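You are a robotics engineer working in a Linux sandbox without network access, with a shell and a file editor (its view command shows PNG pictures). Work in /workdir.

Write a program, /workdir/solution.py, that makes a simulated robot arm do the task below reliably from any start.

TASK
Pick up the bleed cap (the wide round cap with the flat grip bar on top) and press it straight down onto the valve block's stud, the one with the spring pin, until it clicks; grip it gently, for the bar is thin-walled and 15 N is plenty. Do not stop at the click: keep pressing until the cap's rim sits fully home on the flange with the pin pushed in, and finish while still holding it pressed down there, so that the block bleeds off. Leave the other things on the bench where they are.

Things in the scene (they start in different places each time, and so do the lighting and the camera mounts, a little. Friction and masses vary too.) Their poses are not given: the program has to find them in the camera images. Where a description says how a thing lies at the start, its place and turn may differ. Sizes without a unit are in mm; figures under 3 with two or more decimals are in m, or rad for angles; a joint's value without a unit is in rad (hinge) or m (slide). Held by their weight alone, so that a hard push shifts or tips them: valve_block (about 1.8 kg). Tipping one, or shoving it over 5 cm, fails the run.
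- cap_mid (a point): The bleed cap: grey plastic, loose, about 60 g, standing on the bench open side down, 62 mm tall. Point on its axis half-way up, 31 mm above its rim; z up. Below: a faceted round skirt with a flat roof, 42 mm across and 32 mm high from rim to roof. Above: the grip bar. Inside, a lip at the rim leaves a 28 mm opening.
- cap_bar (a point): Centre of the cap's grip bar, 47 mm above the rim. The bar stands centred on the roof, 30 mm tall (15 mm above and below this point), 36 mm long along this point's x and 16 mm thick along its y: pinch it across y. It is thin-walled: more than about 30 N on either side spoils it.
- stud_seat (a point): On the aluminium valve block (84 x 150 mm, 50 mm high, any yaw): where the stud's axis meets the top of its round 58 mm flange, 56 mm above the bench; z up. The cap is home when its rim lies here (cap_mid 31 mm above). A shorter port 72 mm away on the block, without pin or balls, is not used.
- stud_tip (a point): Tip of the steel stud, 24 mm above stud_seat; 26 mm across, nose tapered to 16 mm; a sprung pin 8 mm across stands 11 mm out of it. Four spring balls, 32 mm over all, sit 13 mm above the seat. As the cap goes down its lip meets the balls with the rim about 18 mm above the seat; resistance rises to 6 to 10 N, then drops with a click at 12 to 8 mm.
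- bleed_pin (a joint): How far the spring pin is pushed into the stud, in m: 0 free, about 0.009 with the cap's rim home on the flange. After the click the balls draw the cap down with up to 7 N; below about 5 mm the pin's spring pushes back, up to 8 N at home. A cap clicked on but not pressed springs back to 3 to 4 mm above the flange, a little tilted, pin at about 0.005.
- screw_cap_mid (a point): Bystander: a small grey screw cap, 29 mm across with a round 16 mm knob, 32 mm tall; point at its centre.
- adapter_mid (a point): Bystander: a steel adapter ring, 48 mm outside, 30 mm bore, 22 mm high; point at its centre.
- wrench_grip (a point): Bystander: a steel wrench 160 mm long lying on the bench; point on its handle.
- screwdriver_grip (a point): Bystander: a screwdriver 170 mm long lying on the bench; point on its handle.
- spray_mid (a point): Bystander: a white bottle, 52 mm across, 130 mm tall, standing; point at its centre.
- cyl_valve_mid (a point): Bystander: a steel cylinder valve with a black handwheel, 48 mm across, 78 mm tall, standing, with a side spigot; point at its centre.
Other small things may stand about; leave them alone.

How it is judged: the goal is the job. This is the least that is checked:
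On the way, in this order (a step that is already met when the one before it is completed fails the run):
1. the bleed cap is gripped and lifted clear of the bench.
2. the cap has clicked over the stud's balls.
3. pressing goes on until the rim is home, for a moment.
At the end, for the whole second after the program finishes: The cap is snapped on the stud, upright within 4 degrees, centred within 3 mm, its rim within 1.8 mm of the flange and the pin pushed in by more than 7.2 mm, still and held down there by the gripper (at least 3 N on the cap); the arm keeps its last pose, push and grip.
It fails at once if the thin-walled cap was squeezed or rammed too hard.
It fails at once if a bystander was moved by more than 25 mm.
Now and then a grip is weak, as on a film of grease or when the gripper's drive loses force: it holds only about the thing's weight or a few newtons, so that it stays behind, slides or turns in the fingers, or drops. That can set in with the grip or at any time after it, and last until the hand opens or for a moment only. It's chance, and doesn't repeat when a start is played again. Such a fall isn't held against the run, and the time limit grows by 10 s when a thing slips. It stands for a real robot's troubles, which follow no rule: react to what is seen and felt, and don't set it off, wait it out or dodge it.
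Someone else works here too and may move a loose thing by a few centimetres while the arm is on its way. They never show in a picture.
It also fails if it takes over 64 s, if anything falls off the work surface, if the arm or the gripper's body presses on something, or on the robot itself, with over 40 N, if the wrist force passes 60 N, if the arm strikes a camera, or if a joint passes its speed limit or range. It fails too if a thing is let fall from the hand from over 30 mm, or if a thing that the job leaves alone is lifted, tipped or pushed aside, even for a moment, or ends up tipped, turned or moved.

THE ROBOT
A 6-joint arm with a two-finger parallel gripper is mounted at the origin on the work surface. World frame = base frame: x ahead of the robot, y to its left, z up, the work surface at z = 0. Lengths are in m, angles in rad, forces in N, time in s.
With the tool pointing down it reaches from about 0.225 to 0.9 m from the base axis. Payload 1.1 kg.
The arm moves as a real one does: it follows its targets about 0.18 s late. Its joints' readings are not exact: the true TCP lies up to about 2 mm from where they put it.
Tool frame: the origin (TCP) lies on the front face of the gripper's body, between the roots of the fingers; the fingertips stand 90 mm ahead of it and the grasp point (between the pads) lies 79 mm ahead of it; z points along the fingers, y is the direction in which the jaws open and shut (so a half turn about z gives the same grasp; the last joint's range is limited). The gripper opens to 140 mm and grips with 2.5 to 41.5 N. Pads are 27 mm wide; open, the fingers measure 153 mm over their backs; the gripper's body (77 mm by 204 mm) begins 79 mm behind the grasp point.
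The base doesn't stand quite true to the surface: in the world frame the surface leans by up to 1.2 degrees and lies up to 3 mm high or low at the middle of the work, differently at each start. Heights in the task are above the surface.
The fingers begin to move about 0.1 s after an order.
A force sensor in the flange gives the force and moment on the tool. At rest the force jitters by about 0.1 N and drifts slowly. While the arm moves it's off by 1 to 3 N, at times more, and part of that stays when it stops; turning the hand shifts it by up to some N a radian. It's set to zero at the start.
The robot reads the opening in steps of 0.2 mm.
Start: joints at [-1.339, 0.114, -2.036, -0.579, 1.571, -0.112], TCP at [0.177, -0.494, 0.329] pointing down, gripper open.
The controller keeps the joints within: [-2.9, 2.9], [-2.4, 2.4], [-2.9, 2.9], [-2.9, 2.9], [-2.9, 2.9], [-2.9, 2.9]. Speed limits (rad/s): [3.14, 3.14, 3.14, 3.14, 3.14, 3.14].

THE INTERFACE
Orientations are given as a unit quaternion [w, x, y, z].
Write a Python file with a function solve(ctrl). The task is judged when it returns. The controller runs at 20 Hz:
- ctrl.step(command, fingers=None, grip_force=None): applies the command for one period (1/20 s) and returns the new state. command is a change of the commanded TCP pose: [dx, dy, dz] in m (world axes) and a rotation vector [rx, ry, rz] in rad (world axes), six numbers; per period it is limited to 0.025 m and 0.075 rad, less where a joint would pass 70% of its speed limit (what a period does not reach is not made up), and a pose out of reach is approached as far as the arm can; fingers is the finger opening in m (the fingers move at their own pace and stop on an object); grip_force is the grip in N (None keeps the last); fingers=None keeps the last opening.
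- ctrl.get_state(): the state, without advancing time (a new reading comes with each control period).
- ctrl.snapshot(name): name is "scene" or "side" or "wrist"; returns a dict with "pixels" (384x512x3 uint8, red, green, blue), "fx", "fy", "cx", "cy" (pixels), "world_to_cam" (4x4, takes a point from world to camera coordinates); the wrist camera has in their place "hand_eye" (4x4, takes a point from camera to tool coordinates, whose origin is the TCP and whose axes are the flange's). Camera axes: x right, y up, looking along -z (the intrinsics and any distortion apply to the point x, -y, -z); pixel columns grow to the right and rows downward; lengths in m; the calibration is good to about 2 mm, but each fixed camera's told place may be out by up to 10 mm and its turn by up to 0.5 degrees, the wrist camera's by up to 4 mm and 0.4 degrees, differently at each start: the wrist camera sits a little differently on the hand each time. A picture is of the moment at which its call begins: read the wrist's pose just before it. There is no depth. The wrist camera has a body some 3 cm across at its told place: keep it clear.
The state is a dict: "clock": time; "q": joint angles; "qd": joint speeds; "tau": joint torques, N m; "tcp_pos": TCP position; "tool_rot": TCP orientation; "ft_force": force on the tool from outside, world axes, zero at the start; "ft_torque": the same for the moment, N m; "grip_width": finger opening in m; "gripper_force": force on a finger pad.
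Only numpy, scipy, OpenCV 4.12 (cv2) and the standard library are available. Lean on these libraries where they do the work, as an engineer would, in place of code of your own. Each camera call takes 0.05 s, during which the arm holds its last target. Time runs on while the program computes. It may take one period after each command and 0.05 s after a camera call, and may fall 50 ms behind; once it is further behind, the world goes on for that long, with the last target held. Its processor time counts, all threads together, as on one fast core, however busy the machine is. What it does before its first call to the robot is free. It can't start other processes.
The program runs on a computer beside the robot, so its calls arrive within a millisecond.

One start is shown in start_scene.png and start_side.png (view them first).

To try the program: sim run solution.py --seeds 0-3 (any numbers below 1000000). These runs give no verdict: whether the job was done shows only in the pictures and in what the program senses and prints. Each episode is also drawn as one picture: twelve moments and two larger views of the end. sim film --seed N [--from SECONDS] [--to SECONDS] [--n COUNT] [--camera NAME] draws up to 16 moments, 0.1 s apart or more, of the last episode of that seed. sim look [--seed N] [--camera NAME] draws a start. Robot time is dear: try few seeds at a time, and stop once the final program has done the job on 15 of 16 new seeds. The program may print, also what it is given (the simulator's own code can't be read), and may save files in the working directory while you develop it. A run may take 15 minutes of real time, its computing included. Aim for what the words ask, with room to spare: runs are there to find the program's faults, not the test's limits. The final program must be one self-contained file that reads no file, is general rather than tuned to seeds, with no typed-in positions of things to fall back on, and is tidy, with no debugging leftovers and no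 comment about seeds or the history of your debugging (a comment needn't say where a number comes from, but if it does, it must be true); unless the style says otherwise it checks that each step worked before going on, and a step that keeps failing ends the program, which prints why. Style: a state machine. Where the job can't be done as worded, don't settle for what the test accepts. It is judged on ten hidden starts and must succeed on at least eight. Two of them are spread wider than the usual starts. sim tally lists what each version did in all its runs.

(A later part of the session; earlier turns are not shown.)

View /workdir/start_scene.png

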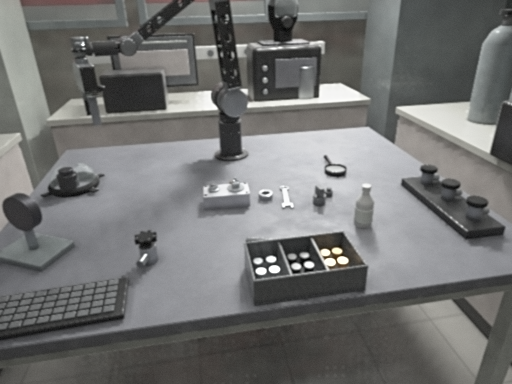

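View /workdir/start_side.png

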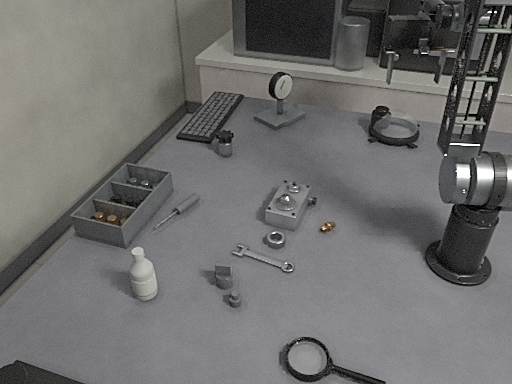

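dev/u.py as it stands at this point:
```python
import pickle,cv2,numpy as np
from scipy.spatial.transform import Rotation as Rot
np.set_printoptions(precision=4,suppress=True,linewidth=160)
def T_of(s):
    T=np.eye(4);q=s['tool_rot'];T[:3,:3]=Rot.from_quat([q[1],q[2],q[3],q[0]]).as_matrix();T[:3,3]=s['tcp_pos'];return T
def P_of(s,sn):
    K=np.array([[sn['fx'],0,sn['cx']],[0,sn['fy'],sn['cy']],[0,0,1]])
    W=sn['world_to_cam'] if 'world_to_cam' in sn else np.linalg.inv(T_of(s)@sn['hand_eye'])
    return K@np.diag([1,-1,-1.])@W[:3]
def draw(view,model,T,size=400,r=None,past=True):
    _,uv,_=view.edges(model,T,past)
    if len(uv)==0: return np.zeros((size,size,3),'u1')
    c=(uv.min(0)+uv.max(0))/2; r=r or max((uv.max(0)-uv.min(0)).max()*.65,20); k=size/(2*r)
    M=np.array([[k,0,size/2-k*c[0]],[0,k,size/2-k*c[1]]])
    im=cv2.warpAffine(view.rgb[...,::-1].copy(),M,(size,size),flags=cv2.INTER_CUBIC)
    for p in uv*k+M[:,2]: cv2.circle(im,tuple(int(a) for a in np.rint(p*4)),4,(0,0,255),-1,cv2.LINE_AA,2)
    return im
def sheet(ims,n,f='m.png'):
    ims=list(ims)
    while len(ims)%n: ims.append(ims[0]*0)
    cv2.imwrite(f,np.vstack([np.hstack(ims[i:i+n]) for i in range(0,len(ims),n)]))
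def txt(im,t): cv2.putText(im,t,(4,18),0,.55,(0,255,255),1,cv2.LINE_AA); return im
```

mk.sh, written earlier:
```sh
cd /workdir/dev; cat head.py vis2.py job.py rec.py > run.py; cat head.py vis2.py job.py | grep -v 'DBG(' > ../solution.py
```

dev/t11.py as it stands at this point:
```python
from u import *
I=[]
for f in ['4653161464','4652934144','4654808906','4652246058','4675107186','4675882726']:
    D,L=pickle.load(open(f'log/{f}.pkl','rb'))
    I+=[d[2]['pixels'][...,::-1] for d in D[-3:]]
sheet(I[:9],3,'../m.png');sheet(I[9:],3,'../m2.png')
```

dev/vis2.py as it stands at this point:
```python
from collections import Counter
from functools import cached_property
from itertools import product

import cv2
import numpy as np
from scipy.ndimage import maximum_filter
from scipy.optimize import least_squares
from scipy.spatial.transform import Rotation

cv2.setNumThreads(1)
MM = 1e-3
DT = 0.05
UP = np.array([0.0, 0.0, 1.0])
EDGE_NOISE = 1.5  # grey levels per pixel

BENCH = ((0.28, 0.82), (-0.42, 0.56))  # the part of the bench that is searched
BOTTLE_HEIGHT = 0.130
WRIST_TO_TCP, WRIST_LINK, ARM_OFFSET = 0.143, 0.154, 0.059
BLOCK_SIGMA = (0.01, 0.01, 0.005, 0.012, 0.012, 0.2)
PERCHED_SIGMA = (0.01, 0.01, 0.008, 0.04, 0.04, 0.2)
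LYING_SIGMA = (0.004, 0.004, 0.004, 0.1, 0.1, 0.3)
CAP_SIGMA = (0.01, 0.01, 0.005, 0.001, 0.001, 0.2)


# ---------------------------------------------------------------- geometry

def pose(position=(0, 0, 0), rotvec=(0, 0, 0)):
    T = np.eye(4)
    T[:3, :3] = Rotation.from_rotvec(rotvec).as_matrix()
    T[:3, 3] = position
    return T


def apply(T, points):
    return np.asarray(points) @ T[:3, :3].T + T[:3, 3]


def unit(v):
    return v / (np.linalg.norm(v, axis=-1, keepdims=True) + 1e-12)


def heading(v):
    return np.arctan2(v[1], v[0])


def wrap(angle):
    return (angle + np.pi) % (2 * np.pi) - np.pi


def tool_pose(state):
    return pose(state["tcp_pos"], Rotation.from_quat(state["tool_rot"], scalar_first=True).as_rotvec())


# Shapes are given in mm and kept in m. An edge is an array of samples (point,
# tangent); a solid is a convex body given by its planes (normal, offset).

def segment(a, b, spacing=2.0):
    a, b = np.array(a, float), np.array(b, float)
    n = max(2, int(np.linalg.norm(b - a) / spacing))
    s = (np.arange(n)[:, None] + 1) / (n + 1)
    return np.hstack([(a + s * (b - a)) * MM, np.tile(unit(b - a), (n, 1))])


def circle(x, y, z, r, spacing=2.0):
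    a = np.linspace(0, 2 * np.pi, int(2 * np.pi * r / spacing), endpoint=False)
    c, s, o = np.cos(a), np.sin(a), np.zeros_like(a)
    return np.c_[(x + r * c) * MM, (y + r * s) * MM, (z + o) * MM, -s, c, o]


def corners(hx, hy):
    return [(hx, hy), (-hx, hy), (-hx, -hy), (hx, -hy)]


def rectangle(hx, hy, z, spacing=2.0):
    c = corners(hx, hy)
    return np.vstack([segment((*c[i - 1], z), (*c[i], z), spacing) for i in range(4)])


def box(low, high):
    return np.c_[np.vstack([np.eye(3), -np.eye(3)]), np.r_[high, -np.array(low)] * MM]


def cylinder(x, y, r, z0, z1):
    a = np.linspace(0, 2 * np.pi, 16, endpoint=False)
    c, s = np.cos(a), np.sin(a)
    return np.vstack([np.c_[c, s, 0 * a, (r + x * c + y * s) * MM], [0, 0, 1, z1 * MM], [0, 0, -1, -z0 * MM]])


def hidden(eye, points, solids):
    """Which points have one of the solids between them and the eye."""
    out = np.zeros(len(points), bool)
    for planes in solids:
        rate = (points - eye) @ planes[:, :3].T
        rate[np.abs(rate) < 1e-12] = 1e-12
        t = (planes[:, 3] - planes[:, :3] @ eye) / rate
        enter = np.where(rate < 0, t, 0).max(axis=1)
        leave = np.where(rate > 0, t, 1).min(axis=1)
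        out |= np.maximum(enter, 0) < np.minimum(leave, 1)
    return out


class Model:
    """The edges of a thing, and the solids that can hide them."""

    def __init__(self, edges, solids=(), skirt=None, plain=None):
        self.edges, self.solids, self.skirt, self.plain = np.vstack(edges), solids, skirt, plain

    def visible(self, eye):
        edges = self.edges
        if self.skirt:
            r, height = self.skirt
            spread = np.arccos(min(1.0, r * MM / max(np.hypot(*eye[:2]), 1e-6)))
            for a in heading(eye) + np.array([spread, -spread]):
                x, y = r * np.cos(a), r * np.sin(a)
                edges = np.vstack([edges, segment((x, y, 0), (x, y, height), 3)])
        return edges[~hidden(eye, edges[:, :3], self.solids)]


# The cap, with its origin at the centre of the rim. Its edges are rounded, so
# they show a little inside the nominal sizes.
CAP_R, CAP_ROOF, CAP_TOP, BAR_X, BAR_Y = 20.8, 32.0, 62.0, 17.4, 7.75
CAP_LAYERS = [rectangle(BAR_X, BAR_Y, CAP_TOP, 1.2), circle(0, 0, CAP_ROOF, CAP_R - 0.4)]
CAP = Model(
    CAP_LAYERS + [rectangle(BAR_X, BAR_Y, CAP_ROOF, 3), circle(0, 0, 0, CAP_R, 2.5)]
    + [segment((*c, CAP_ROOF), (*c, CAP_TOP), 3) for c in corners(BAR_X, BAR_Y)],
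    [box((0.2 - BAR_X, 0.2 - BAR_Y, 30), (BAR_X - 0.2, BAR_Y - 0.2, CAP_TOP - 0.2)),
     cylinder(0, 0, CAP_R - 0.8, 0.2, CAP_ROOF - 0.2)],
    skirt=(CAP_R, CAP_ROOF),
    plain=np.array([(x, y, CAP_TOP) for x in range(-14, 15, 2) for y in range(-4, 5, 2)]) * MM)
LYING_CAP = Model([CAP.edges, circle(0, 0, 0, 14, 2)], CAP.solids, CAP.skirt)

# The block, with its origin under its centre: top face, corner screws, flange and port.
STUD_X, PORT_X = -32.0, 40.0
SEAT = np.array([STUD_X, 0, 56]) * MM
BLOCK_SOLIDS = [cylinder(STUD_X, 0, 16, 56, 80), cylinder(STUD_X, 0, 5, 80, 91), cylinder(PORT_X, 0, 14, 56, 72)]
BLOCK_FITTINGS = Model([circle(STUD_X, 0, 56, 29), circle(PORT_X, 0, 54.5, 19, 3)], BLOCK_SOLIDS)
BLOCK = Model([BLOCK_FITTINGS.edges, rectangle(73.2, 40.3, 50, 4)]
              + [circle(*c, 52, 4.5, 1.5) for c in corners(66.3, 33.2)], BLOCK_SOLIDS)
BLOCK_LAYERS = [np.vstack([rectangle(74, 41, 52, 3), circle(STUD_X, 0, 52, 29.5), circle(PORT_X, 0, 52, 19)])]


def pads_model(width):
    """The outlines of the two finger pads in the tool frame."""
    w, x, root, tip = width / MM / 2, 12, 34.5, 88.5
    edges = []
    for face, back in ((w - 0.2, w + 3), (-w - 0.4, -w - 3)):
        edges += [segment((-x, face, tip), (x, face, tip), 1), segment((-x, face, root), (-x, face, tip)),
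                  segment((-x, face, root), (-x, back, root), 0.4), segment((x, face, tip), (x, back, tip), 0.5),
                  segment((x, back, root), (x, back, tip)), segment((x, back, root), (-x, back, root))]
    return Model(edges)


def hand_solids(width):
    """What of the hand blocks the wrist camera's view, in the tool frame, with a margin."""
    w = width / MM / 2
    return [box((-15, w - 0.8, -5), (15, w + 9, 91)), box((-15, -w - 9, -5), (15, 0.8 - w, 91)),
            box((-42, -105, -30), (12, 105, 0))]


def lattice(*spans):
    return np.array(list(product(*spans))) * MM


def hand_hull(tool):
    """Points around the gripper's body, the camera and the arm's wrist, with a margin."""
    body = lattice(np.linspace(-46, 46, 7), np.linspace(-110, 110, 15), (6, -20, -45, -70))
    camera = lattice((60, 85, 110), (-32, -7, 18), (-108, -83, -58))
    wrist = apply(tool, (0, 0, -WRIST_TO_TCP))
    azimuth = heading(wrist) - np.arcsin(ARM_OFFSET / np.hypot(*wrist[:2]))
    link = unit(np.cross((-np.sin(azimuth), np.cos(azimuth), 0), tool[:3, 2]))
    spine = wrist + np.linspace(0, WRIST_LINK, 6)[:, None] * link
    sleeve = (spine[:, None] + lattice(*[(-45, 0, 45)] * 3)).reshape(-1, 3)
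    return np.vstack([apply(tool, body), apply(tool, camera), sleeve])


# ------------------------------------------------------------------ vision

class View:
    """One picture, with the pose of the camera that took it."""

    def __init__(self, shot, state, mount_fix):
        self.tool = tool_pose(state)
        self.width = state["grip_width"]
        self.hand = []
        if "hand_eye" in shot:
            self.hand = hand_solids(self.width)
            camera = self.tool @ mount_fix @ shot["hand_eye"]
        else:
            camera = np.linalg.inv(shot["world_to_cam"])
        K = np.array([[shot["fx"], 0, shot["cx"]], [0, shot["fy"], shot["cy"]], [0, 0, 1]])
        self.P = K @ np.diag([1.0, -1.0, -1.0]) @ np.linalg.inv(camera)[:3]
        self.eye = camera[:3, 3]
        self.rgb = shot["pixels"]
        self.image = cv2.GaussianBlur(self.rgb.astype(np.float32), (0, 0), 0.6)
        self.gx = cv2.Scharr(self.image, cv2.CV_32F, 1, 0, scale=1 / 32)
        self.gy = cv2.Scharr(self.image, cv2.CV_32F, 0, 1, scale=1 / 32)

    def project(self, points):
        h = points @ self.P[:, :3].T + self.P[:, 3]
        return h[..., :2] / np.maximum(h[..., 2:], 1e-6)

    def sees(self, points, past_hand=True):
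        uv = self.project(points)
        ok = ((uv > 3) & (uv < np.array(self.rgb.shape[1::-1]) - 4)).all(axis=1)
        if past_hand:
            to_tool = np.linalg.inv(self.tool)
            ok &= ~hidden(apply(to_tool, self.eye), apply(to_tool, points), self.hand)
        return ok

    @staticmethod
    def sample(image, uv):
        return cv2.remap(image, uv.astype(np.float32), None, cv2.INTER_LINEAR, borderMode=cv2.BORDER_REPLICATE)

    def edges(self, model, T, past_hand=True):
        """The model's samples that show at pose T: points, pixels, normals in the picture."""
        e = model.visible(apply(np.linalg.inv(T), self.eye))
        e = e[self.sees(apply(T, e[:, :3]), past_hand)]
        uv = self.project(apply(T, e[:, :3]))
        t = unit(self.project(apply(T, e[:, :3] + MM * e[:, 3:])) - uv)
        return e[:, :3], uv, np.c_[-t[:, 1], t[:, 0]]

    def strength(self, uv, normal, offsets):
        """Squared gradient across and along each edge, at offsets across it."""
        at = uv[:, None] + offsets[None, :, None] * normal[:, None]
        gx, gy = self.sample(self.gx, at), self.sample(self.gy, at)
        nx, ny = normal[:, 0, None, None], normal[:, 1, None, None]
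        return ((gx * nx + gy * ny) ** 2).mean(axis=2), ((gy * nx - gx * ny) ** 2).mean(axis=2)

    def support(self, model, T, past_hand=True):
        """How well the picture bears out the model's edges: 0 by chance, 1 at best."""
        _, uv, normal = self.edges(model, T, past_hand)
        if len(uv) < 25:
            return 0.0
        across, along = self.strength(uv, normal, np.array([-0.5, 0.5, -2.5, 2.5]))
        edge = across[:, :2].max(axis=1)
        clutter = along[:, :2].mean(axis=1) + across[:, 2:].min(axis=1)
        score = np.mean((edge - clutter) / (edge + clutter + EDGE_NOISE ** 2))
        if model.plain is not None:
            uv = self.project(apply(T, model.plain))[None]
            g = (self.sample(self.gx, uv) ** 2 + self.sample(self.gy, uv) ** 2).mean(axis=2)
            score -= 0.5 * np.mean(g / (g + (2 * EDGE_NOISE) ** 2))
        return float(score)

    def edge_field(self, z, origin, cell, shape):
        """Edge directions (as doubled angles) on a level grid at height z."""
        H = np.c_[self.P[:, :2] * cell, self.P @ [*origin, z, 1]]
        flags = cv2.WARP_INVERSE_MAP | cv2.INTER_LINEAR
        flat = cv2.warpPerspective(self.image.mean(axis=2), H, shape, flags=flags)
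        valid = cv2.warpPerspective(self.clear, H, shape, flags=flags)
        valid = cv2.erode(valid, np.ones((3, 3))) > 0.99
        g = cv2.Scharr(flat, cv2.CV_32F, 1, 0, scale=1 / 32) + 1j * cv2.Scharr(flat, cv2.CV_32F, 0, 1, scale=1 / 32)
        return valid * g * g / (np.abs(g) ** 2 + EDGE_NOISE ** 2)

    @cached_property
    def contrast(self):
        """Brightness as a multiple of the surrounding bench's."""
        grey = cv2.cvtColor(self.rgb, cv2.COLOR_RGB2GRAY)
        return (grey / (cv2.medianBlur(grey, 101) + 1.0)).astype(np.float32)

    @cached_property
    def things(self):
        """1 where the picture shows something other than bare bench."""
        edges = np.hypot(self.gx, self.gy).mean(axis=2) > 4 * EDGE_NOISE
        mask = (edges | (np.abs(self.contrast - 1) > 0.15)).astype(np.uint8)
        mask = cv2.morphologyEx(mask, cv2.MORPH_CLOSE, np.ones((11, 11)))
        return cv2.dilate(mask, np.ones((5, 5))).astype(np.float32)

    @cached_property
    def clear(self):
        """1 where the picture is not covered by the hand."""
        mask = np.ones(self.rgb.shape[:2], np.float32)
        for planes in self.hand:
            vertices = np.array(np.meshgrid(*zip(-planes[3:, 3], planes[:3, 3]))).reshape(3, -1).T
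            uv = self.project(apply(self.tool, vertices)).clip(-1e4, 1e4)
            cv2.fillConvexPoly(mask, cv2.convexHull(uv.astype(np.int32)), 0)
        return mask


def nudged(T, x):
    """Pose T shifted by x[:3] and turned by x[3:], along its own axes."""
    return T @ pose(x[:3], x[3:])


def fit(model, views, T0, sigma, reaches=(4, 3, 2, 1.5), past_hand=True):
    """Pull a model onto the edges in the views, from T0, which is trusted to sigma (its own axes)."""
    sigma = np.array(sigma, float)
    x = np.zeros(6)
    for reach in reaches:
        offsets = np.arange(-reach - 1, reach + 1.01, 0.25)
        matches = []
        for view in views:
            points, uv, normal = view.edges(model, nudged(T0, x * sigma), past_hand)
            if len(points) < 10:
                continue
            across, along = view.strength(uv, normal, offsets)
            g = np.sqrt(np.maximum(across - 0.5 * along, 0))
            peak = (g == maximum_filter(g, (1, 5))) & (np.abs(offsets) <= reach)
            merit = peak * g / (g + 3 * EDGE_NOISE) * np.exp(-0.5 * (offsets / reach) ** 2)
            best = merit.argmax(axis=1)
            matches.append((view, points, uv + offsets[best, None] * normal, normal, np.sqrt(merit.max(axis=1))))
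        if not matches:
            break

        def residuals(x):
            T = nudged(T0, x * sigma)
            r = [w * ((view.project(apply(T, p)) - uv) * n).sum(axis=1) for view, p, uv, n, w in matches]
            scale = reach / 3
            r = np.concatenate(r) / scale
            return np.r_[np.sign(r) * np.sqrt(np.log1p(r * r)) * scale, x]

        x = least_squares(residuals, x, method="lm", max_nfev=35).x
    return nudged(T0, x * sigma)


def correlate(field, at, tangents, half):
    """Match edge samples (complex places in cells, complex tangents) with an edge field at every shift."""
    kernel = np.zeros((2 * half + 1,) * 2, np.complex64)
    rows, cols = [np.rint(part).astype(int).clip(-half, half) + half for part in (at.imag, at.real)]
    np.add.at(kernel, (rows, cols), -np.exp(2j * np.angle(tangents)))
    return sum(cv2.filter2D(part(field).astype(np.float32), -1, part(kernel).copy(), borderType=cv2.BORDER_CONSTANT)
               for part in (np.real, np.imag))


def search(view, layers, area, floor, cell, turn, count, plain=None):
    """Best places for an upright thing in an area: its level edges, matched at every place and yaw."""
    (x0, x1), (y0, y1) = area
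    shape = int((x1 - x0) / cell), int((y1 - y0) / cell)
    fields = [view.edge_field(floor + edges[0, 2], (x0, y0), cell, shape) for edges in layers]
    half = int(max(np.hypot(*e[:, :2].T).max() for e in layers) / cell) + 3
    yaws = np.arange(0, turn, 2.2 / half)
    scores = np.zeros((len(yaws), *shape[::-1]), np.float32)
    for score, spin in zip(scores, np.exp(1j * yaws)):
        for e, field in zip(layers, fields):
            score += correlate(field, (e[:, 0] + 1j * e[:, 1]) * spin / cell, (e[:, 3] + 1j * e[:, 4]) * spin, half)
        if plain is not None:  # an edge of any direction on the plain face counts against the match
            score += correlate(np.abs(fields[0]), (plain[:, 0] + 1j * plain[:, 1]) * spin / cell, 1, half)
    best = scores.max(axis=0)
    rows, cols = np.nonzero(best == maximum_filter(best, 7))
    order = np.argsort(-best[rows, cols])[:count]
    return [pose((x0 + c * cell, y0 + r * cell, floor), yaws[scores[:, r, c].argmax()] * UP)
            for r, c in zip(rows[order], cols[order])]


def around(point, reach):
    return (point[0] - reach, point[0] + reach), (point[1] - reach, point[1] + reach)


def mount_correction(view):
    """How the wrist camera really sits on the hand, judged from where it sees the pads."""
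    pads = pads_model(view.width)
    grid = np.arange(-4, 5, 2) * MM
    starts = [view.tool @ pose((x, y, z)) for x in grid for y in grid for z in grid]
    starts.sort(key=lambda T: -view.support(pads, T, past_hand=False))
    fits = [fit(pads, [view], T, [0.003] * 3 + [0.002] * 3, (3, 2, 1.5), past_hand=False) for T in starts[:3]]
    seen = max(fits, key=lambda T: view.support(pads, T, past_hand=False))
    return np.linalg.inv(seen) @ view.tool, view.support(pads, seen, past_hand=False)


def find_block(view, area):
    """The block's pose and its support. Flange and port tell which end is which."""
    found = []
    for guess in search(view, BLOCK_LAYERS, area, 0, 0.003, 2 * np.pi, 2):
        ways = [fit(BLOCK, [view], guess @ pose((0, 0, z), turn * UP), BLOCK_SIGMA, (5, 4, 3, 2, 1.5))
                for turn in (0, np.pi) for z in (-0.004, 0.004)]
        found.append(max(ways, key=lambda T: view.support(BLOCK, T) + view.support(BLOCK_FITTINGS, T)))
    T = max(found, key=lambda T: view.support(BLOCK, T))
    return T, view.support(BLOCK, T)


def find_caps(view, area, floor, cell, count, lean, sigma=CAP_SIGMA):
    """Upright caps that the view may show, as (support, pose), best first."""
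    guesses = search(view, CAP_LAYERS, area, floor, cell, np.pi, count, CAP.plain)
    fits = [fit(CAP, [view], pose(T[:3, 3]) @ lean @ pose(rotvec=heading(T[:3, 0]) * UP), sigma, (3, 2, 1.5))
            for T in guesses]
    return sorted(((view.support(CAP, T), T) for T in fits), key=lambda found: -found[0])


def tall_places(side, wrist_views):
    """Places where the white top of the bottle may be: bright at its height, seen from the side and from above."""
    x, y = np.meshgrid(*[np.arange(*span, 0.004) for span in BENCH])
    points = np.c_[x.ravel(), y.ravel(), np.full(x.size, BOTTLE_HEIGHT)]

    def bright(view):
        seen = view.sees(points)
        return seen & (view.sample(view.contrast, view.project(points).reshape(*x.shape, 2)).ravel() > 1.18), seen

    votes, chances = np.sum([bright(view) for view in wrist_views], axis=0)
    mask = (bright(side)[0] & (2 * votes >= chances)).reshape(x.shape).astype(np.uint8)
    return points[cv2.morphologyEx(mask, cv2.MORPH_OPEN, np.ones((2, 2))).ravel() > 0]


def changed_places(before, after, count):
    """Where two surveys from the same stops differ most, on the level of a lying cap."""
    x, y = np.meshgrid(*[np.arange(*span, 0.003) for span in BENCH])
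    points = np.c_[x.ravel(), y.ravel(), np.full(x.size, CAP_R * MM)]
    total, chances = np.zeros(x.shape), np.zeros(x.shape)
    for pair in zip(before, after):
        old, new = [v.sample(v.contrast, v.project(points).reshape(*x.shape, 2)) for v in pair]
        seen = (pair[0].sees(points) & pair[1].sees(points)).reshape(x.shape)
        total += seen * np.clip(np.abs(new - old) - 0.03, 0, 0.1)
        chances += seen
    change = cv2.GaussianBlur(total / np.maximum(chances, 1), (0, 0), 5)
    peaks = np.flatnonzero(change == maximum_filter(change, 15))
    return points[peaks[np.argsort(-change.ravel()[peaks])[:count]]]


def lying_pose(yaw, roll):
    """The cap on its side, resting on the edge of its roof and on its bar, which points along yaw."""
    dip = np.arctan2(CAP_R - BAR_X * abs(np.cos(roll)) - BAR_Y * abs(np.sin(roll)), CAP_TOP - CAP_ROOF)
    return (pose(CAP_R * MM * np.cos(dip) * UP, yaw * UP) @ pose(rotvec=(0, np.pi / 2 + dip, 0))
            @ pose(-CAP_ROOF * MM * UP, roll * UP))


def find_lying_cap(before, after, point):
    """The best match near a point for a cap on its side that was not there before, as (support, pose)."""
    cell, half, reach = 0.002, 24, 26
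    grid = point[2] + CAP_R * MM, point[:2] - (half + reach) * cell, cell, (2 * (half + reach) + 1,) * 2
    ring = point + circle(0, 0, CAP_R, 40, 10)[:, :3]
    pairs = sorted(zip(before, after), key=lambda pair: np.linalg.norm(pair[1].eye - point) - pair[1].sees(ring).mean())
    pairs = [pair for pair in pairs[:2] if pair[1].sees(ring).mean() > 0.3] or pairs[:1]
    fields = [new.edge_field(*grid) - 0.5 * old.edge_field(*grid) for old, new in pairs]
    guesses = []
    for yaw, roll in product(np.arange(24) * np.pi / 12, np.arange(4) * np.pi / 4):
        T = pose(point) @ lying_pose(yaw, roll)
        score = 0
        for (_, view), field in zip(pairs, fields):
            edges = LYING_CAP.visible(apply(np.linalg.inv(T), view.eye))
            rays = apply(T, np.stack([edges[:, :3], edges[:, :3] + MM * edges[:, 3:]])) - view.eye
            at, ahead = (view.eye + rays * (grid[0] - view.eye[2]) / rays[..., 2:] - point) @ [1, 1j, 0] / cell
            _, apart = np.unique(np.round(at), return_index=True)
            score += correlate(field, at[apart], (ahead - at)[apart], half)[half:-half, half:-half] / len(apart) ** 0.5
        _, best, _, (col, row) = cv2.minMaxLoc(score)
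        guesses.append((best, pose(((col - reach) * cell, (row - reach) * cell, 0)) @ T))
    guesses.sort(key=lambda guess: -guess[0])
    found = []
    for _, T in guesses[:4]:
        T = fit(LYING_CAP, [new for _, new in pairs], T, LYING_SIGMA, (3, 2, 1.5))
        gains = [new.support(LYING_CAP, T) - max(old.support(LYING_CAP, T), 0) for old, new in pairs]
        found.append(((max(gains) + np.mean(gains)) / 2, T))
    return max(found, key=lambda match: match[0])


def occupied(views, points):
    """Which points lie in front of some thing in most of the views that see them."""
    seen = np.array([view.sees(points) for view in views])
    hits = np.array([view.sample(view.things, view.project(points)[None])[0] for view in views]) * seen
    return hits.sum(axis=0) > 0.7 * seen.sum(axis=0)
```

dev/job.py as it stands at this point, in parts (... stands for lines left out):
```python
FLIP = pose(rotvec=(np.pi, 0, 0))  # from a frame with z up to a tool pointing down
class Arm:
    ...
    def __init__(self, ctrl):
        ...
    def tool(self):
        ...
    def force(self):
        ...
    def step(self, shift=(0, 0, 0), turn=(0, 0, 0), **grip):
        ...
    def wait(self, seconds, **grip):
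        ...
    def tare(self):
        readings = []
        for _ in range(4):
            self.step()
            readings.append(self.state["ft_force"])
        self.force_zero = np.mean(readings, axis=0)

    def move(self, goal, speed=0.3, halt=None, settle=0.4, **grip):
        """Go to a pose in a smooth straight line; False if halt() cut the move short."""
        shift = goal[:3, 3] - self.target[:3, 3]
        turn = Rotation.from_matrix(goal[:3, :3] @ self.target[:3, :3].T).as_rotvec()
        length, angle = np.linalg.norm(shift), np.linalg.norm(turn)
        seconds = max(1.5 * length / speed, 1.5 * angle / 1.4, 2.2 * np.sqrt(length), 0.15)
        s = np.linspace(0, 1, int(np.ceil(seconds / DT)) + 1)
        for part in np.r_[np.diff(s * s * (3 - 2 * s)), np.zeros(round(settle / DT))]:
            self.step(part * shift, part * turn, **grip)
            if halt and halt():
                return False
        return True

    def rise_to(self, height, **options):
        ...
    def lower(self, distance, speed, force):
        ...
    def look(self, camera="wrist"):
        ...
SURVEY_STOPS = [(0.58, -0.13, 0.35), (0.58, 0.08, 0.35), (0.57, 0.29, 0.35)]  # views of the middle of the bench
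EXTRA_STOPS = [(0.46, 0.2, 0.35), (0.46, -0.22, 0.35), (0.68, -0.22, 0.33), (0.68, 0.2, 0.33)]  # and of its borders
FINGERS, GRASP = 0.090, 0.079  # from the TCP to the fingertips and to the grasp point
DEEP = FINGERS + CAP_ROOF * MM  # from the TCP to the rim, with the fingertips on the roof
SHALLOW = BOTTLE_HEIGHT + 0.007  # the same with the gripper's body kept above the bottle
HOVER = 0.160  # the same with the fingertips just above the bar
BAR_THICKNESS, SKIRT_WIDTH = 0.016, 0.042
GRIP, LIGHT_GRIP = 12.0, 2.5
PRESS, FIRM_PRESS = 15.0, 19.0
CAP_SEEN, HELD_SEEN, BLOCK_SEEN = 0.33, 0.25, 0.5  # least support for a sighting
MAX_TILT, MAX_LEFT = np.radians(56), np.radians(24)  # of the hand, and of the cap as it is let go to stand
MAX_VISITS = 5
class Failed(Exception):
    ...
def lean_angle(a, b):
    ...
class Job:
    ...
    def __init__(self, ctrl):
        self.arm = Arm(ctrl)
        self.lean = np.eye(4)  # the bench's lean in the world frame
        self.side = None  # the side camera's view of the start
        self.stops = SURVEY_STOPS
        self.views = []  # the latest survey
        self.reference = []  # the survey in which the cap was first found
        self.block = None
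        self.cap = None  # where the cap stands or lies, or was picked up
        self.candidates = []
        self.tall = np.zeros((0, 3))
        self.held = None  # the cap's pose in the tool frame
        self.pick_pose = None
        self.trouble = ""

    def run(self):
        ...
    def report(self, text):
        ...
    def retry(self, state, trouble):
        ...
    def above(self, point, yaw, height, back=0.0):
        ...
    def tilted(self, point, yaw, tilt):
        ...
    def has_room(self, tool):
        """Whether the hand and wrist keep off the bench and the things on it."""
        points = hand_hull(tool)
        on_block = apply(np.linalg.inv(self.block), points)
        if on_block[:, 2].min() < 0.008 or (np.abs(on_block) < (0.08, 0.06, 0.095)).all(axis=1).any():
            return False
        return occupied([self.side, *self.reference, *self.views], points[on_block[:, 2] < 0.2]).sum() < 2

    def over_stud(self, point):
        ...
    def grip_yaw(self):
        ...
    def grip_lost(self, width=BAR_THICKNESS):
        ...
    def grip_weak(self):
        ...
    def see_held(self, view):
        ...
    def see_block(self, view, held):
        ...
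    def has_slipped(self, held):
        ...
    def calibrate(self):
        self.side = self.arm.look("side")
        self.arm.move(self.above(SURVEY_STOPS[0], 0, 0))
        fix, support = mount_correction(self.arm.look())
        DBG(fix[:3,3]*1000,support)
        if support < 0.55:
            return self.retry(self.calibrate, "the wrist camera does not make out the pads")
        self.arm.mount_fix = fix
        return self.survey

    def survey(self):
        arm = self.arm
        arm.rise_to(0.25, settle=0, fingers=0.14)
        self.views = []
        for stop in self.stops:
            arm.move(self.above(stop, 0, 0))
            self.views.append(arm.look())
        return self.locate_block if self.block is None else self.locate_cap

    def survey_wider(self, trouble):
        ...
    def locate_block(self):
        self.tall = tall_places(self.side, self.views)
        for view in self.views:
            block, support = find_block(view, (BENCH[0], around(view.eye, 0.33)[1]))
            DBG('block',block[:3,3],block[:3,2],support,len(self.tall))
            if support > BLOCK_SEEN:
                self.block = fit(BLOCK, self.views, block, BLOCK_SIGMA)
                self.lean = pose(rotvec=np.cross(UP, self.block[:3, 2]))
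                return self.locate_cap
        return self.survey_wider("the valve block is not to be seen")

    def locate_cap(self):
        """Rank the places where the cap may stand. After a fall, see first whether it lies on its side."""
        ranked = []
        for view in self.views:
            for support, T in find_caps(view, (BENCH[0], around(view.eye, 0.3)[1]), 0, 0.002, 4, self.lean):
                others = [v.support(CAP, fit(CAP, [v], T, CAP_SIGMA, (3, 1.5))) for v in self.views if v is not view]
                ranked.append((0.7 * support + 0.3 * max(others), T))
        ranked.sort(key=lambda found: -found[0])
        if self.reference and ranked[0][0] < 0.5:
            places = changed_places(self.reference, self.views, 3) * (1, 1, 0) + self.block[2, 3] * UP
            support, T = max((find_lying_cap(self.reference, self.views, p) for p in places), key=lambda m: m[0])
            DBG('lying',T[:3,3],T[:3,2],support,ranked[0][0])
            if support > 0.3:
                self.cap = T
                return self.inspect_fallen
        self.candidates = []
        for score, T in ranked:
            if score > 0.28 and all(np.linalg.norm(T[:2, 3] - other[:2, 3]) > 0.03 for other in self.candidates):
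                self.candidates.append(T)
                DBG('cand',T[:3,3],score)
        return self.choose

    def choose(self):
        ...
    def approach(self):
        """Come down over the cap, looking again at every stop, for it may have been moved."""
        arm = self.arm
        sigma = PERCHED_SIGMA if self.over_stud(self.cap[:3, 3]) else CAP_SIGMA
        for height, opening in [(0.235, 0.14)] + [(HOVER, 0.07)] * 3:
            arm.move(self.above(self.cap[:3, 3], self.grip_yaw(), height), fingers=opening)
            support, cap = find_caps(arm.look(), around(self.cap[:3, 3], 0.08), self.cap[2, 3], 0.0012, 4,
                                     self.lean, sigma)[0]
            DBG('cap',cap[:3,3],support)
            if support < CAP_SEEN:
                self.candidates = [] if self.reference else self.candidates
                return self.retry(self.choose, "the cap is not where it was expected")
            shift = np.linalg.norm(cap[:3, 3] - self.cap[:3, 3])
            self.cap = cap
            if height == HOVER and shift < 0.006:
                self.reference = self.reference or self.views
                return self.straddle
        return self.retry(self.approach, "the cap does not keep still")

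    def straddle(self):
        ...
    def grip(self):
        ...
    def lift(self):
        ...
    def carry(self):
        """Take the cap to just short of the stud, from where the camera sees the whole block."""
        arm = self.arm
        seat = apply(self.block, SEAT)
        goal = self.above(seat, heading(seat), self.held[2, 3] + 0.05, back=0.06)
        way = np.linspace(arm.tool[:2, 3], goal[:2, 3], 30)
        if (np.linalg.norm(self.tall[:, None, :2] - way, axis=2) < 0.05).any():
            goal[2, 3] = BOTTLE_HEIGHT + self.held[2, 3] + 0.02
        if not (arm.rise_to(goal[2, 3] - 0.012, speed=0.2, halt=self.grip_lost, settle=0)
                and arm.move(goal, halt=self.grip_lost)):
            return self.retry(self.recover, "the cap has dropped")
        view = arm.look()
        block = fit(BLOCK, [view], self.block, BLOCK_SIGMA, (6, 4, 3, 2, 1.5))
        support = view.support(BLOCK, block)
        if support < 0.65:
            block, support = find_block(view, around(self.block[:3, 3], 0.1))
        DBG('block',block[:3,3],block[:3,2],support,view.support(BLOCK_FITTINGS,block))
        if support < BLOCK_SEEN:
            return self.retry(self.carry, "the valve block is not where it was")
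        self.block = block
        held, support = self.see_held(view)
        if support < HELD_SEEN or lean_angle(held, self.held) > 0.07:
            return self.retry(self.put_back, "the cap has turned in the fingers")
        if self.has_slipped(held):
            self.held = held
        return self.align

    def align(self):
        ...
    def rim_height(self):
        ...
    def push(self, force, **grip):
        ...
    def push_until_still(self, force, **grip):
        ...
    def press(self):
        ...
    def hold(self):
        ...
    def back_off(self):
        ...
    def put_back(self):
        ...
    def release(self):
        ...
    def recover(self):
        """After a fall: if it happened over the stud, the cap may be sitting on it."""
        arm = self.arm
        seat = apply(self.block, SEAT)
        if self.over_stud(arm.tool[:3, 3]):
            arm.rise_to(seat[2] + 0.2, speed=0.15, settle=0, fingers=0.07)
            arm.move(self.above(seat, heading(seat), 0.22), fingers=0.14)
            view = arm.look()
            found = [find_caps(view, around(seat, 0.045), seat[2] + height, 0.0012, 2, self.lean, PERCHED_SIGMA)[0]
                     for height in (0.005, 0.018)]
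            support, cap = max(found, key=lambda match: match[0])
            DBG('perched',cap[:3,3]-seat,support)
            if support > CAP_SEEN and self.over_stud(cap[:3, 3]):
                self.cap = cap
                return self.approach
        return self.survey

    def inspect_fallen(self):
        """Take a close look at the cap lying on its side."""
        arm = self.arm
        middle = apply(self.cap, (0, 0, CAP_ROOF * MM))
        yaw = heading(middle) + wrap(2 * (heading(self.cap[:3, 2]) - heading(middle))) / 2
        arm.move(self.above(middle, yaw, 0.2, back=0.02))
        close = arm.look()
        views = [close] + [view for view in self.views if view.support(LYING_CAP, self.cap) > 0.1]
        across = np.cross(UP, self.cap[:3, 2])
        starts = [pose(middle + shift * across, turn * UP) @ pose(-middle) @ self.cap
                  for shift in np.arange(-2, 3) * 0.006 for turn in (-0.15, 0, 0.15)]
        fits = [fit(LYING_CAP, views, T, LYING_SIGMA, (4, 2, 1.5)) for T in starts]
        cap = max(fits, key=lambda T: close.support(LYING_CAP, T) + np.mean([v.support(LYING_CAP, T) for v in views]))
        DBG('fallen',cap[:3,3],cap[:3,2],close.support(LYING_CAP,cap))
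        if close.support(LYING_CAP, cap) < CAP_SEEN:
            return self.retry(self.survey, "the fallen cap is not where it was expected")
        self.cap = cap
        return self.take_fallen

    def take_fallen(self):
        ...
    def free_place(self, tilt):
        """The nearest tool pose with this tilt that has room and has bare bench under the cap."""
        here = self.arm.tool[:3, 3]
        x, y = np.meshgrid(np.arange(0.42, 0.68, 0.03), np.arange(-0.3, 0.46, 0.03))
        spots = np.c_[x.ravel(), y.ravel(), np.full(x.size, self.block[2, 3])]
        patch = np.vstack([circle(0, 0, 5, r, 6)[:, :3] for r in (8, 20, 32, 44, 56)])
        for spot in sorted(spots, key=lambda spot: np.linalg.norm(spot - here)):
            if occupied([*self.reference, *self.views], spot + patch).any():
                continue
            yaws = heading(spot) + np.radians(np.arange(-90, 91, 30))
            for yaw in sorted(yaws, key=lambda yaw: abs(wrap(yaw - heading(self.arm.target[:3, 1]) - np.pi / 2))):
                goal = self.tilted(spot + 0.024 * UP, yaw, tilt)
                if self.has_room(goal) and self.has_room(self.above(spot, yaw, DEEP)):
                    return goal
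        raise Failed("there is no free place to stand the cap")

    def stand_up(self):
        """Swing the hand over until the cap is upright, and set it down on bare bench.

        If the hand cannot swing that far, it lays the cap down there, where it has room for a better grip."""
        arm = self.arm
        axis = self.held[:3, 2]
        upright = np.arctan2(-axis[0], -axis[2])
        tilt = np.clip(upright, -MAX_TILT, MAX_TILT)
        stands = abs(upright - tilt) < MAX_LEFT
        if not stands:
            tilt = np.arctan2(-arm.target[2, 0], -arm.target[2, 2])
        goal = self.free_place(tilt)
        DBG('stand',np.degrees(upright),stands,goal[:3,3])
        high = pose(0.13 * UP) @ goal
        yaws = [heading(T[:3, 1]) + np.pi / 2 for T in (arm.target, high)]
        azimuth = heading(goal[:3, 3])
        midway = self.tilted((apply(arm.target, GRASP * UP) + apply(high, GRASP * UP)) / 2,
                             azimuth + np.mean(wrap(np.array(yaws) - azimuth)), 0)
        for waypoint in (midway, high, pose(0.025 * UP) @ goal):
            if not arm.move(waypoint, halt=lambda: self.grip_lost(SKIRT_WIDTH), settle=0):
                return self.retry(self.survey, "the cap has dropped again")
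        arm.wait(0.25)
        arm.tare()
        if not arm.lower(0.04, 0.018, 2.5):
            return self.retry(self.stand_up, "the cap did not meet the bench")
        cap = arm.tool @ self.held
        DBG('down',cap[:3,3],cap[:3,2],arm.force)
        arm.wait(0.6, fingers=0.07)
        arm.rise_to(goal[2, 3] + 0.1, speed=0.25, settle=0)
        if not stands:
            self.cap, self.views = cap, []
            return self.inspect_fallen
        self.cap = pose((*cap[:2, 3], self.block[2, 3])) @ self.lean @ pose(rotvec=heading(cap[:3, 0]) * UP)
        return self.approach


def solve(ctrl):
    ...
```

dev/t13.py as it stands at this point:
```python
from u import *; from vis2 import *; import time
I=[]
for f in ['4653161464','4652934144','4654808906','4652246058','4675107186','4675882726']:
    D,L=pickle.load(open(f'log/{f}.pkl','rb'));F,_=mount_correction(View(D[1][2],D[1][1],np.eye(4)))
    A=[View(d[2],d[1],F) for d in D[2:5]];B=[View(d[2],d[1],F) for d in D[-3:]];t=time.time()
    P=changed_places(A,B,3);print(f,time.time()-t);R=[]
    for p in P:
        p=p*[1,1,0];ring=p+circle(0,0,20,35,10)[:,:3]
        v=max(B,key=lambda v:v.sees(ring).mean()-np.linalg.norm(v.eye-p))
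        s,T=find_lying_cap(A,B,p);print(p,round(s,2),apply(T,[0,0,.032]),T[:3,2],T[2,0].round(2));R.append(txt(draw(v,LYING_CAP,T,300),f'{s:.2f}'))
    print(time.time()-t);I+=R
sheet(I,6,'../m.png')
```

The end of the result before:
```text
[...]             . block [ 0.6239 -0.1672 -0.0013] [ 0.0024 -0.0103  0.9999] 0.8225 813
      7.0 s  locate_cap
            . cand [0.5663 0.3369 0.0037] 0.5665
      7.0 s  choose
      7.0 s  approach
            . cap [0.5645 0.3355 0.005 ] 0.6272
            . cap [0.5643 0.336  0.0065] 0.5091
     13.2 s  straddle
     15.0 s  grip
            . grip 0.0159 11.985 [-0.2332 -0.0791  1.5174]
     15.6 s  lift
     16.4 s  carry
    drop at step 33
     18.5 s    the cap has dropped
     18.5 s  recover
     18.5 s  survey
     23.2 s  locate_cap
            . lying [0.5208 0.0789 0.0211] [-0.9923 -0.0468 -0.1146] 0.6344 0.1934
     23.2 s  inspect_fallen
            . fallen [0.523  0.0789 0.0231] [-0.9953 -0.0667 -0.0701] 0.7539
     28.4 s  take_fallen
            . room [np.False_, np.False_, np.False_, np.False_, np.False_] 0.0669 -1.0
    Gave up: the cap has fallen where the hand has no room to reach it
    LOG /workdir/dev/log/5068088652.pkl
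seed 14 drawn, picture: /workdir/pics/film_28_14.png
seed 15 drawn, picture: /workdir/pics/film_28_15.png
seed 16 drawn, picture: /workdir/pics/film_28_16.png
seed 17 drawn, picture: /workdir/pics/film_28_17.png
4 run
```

```bash
cd /workdir/dev; cat > t14.py <<'E'
from u import *; from run import *
I=[]
for f in ['5067887359','5070556161','5068327913','5068088652']:
    D,L=pickle.load(open(f'log/{f}.pkl','rb'));F,_=mount_correction(View(D[1][2],D[1][1],np.eye(4)))
    V=[View(d[2],d[1],F) for d in D]
    j=Job.__new__(Job);j.lean=np.eye(4);j.side=V[0];j.reference=V[2:5];j.views=V[-4:-1]
    j.block=find_block(V[2],(BENCH[0],(-.45,.2)))[0];j.tall=tall_places(V[0],V[2:5])
    j.cap=max((find_lying_cap(j.reference,j.views,p*[1,1,0]) for p in changed_places(j.reference,j.views,3)),key=lambda m:m[0])[1]
    point = apply(j.cap, (0, 0, 0.021)) + 0.003 * UP; tb = heading(j.cap[:3, 2])
    yaw = heading(point) + wrap(2 * (tb - heading(point))) / 2; side = np.sign(np.cos(tb - yaw))
    ims=[(v.rgb[...,::-1]*(1-.35*v.things[...,None]*[1,0,1])).astype('u1') for v in (V[0],V[-4],V[-3])]
    for t in (48,36,0,-20):
        g=j.tilted(point,yaw,side*np.radians(t));P=hand_hull(g);P=P[P[:,2]<.2];o=occupied([j.side,*j.reference,*j.views],P)
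        print(f,t,j.has_room(g),P[:,2].min().round(3),o.sum(),P[o][:3].round(2).tolist())
        if t==48:
            for im,v in zip(ims,(V[0],V[-4],V[-3])):
                for p,k in zip(v.project(P),o): cv2.circle(im,tuple(map(int,p)),1,(0,0,255) if k else (255,200,0),-1)
    I+=ims
sheet(I,3,'../m.png')
E
python3 t14.py
```

View /workdir/m.png

```text
5067887359 48 False 0.037 20 [[0.63, -0.17, 0.12], [0.63, -0.14, 0.08], [0.63, -0.18, 0.11]]
5067887359 36 False 0.059 14 [[0.63, -0.15, 0.08], [0.63, -0.17, 0.12], [0.63, -0.16, 0.07]]
5067887359 0 False 0.1 8 [[0.59, -0.05, 0.18], [0.46, -0.07, 0.15], [0.44, -0.07, 0.15]]
5067887359 -20 False 0.08 39 [[0.4, -0.03, 0.15], [0.39, -0.04, 0.13], [0.39, -0.03, 0.15]]
5070556161 48 False 0.04 339 [[0.25, -0.08, 0.06], [0.24, -0.09, 0.07], [0.22, -0.09, 0.09]]
5070556161 36 False 0.057 218 [[0.26, -0.08, 0.08], [0.25, -0.08, 0.1], [0.23, -0.09, 0.12]]
5070556161 0 False 0.098 52 [[0.31, -0.06, 0.1], [0.31, -0.06, 0.12], [0.31, -0.06, 0.15]]
5070556161 -20 False 0.078 60 [[0.36, -0.04, 0.18], [0.43, -0.23, 0.18], [0.43, -0.25, 0.18]]
5068327913 48 False 0.041 72 [[0.57, 0.24, 0.13], [0.6, 0.17, 0.13], [0.63, 0.16, 0.15]]
5068327913 36 False 0.063 50 [[0.56, 0.23, 0.16], [0.6, 0.16, 0.16], [0.61, 0.17, 0.18]]
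5068327913 0 False 0.104 16 [[0.52, 0.17, 0.15], [0.52, 0.16, 0.13], [0.53, 0.15, 0.18]]
5068327913 -20 False 0.084 22 [[0.5, 0.09, 0.13], [0.52, 0.03, 0.16], [0.53, 0.02, 0.16]]
5068088652 48 False 0.014 199 [[0.41, 0.17, 0.04], [0.41, 0.15, 0.04], [0.36, 0.09, 0.09]]
5068088652 36 False 0.057 161 [[0.37, 0.18, 0.12], [0.37, 0.17, 0.12], [0.42, 0.15, 0.06]]
5068088652 0 False 0.098 33 [[0.45, 0.12, 0.1], [0.46, 0.05, 0.1], [0.46, 0.05, 0.12]]
5068088652 -20 False 0.078 21 [[0.51, 0.13, 0.18], [0.51, 0.11, 0.18], [0.48, 0.08, 0.11]]
```

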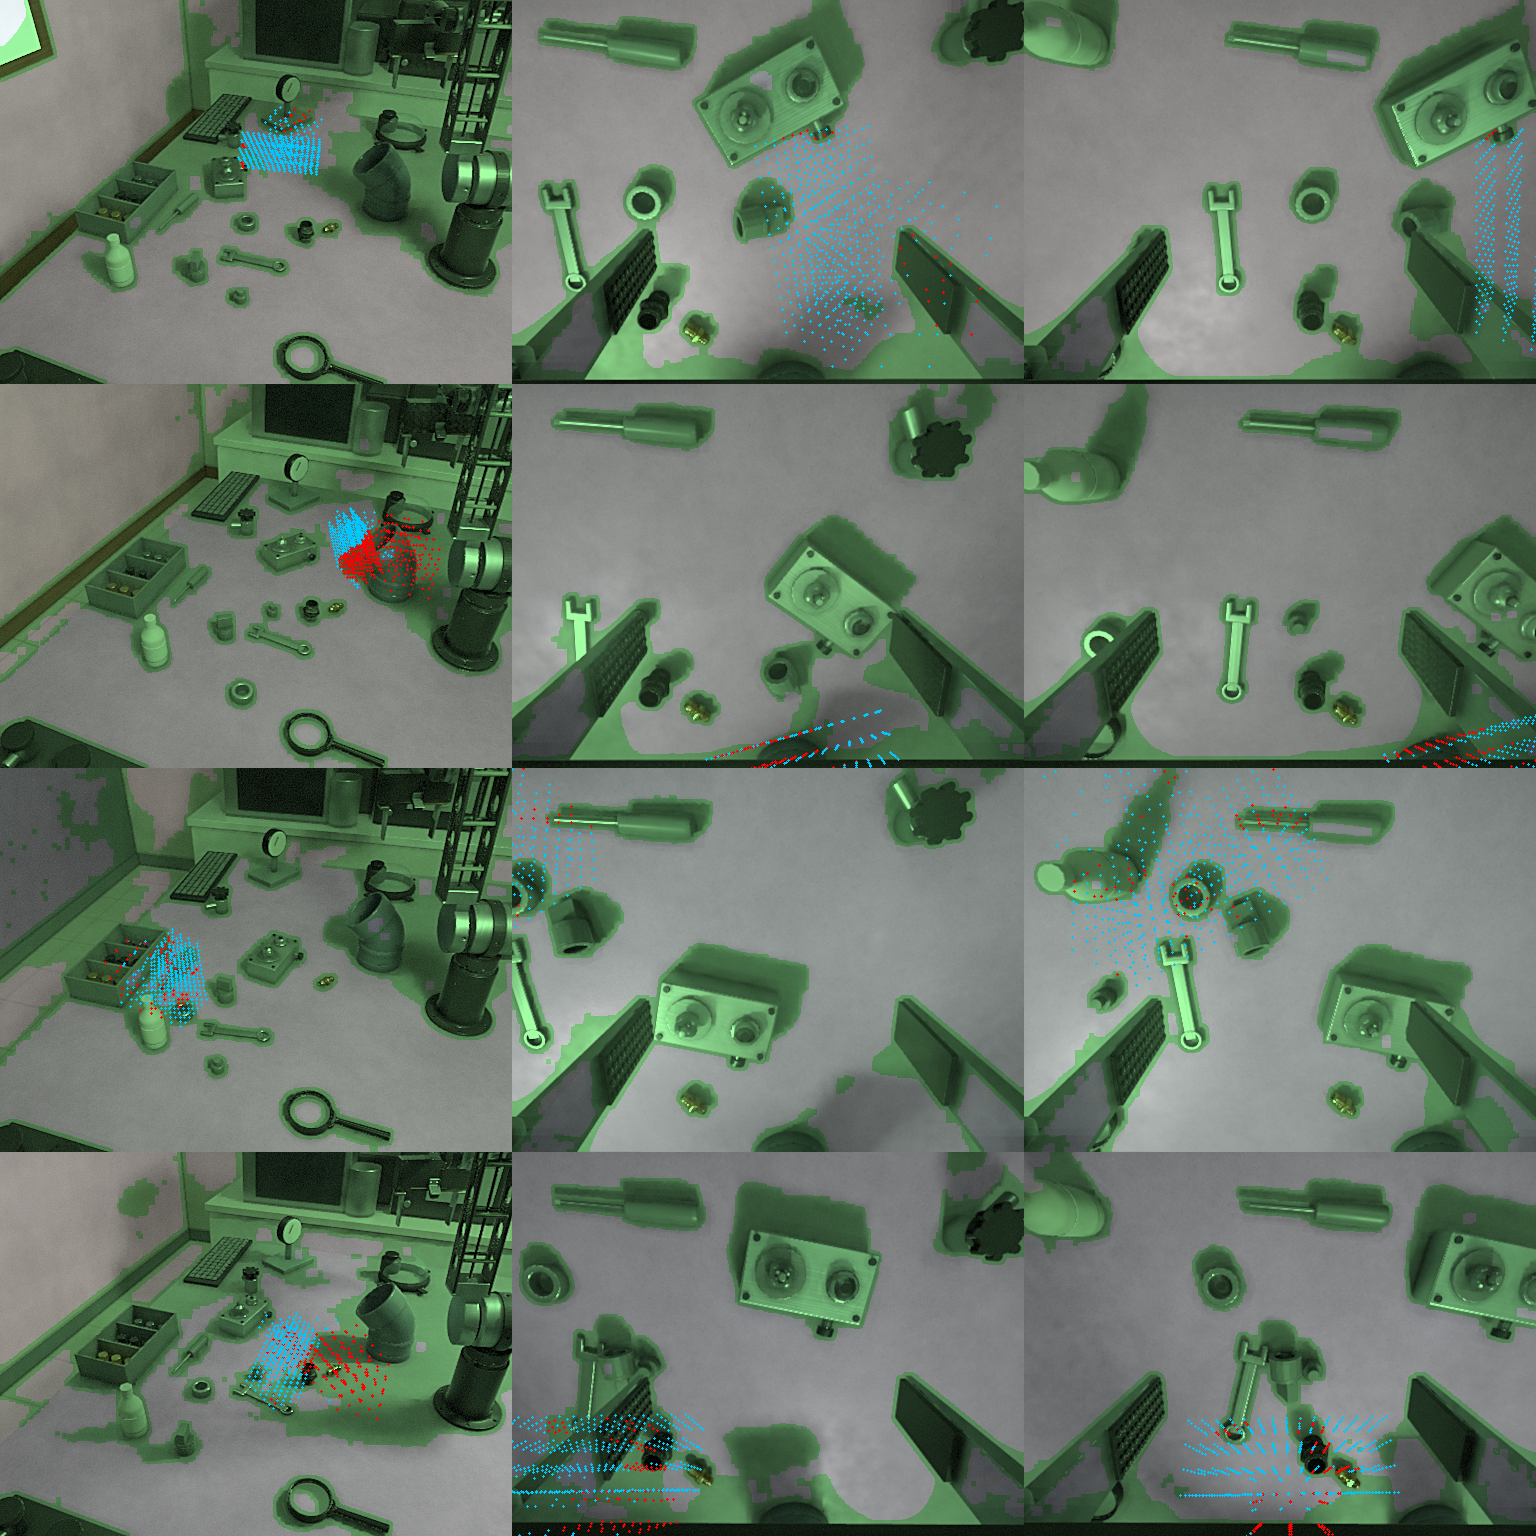

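```bash
cd /workdir/dev; python3 - <<'E'
s=open('vis2.py').read()
a=s.index("def occupied(")
s=s[:a]+'''def occupied(views, points):
    """Which points may lie in a thing standing on the bench: the views show things all the way up to them."""
    shares = np.linspace(0.1, 1, 6)
    column = np.vstack([points * (1, 1, share) for share in shares])
    seen = np.array([view.sees(column) for view in views])
    hits = np.array([view.sample(view.things, view.project(column)[None])[0] for view in views]) * seen
    return (hits.sum(axis=0) > 0.8 * seen.sum(axis=0)).reshape(len(shares), -1).all(axis=0)

'''
s=s.replace('''        return (grey / (cv2.medianBlur(grey, 101) + 1.0))''','''        bench = np.where(self.clear > 0, grey, np.median(grey)).astype(np.uint8)
        return (grey / (cv2.medianBlur(bench, 101) + 1.0))''')
open('vis2.py','w').write(s)
s=open('job.py').read()
s=s.replace("self.side = None  # the side camera's view of the start","self.fixed_views = []  # the start as the side and scene cameras saw it")
s=s.replace('self.side = self.arm.look("side")','self.fixed_views = self.fixed_views or [self.arm.look("side"), self.arm.look("scene")]')
s=s.replace("tall_places(self.side,","tall_places(self.fixed_views[0],").replace("[self.side, *self.reference, *self.views]","self.fixed_views + self.reference")
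s=s.replace("def move(self, goal, speed=0.3,","def move(self, goal, speed=0.45,").replace("2.2 * np.sqrt(length)","1.9 * np.sqrt(length)")
s=s.replace("and arm.move(goal, halt=self.grip_lost)):","and arm.move(goal, 0.3, self.grip_lost)):")
s=s.replace("arm.move(waypoint, halt=","arm.move(waypoint, 0.3, halt=")
s=s.replace('''        self.views = []
        for stop in self.stops:
            arm.move(self.above(stop, 0, 0))
            self.views.append(arm.look())
        return self.locate_block if self.block is None else self.locate_cap
''','''        views = {}
        for stop in self.stops if arm.tool[1, 3] < self.stops[1][1] else reversed(self.stops):
            arm.move(self.above(stop, 0, 0), settle=0.35)
            views[stop] = arm.look()
        self.views = [views[stop] for stop in self.stops]
        if self.block is None:
            return self.locate_block
        return self.locate_fallen if self.reference else self.locate_cap
''')
a=s.index("        if self.reference and ranked[0][0]");b=s.index("        self.candidates = []\n        for score")
s=s[:a]+s[b:]
s=s.replace('stand. After a fall, see first whether it lies on its side."""','stand."""')
s=s.replace('''    def inspect_fallen(self):''','''    def locate_fallen(self):
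        """Look for a cap on its side where the bench has changed."""
        best, cap = 0, None
        for place in changed_places(self.reference, self.views, 3):
            place[2] = self.block[2, 3]
            standing = max(find_caps(view, around(place, 0.07), 0, 0.002, 2, self.lean)[0][0] for view in self.views)
            support, T = find_lying_cap(self.reference, self.views, place)
            DBG('lying',place,T[:3,3],T[:3,2],support,standing)
            if standing > max(support, 0.45):
                return self.locate_cap
            if support > best:
                best, cap = support, T
            if best > 0.42:
                break
        if best < 0.3:
            return self.locate_cap
        self.cap = cap
        return self.inspect_fallen

    def inspect_fallen(self):''')
s=s.replace('''            self.cap, self.views = cap, []
            return self.inspect_fallen''','''            self.cap = cap
            return self.take_fallen''')
s=s.replace("occupied([*self.reference, *self.views], spot + patch)","occupied(self.reference + self.views, spot + patch)")
open('job.py','w').write(s)
s=open('t14.py').read()
s=s.replace("j.side=V[0]","j.fixed_views=V[:1]").replace("occupied([j.side,*j.reference,*j.views],P)","occupied(j.fixed_views+j.reference,P)")
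s=s.replace("    I+=ims","""    I+=ims
    import time
    class A: tool=g;target=g
    j.arm=A
    for t in (-.95,.95):
        t0=time.time();G=j.free_place(t);print(' place',apply(G,GRASP*UP),G[:3,2],time.time()-t0)""")
open('t14.py','w').write(s)
E
sh mk.sh; python3 t14.py
```

```text
5067887359 48 False 0.037 4 [[0.63, -0.14, 0.08], [0.63, -0.15, 0.06], [0.63, -0.16, 0.05]]
5067887359 36 False 0.059 3 [[0.63, -0.15, 0.08], [0.63, -0.17, 0.12], [0.63, -0.17, 0.06]]
5067887359 0 False 0.1 2 [[0.62, -0.09, 0.1], [0.62, -0.11, 0.1]]
5067887359 -20 False 0.08 2 [[0.62, -0.08, 0.1], [0.62, -0.09, 0.11]]
 place [ 0.51   -0.12    0.0258] [ 0.2346 -0.7789 -0.5817] 0.12865614891052246
 place [ 0.45   -0.06    0.0258] [-0.4962 -0.6445 -0.5817] 0.12526440620422363
5070556161 48 False 0.04 203 [[0.24, -0.09, 0.07], [0.22, -0.09, 0.09], [0.24, -0.1, 0.07]]
5070556161 36 False 0.057 98 [[0.23, -0.09, 0.12], [0.24, -0.1, 0.12], [0.26, -0.11, 0.1]]
5070556161 0 True 0.098 0 []
5070556161 -20 False 0.078 1 [[0.47, -0.2, 0.08]]
 place [ 0.42   -0.12    0.0159] [ 0.1975 -0.7891 -0.5817] 0.030117034912109375
 place [ 0.45   -0.09    0.0159] [-0.537  -0.611  -0.5817] 0.04707956314086914
5068327913 48 False 0.041 17 [[0.61, 0.19, 0.07], [0.64, 0.28, 0.11], [0.62, 0.2, 0.06]]
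5068327913 36 False 0.063 3 [[0.63, 0.2, 0.06], [0.72, 0.07, 0.08], [0.71, 0.23, 0.08]]
5068327913 0 True 0.104 0 []
5068327913 -20 True 0.084 0 []
 place [0.48   0.09   0.0258] [ 0.5296 -0.6174 -0.5817] 0.09819960594177246
 place [0.48   0.09   0.0258] [-0.2699 -0.7673 -0.5817] 0.10533642768859863
5068088652 48 False 0.013 86 [[0.42, 0.06, 0.04], [0.4, 0.04, 0.06], [0.4, 0.03, 0.06]]
5068088652 36 False 0.056 56 [[0.42, 0.06, 0.06], [0.3, 0.03, 0.19], [0.27, 0.03, 0.12]]
5068088652 0 True 0.097 0 []
5068088652 -20 True 0.077 0 []
 place [ 0.57   -0.      0.0223] [-0.     -0.8134 -0.5817] 0.12871623039245605
 place [0.48   0.24   0.0223] [ 0.3638 -0.7275 -0.5817] 0.6510636806488037
```

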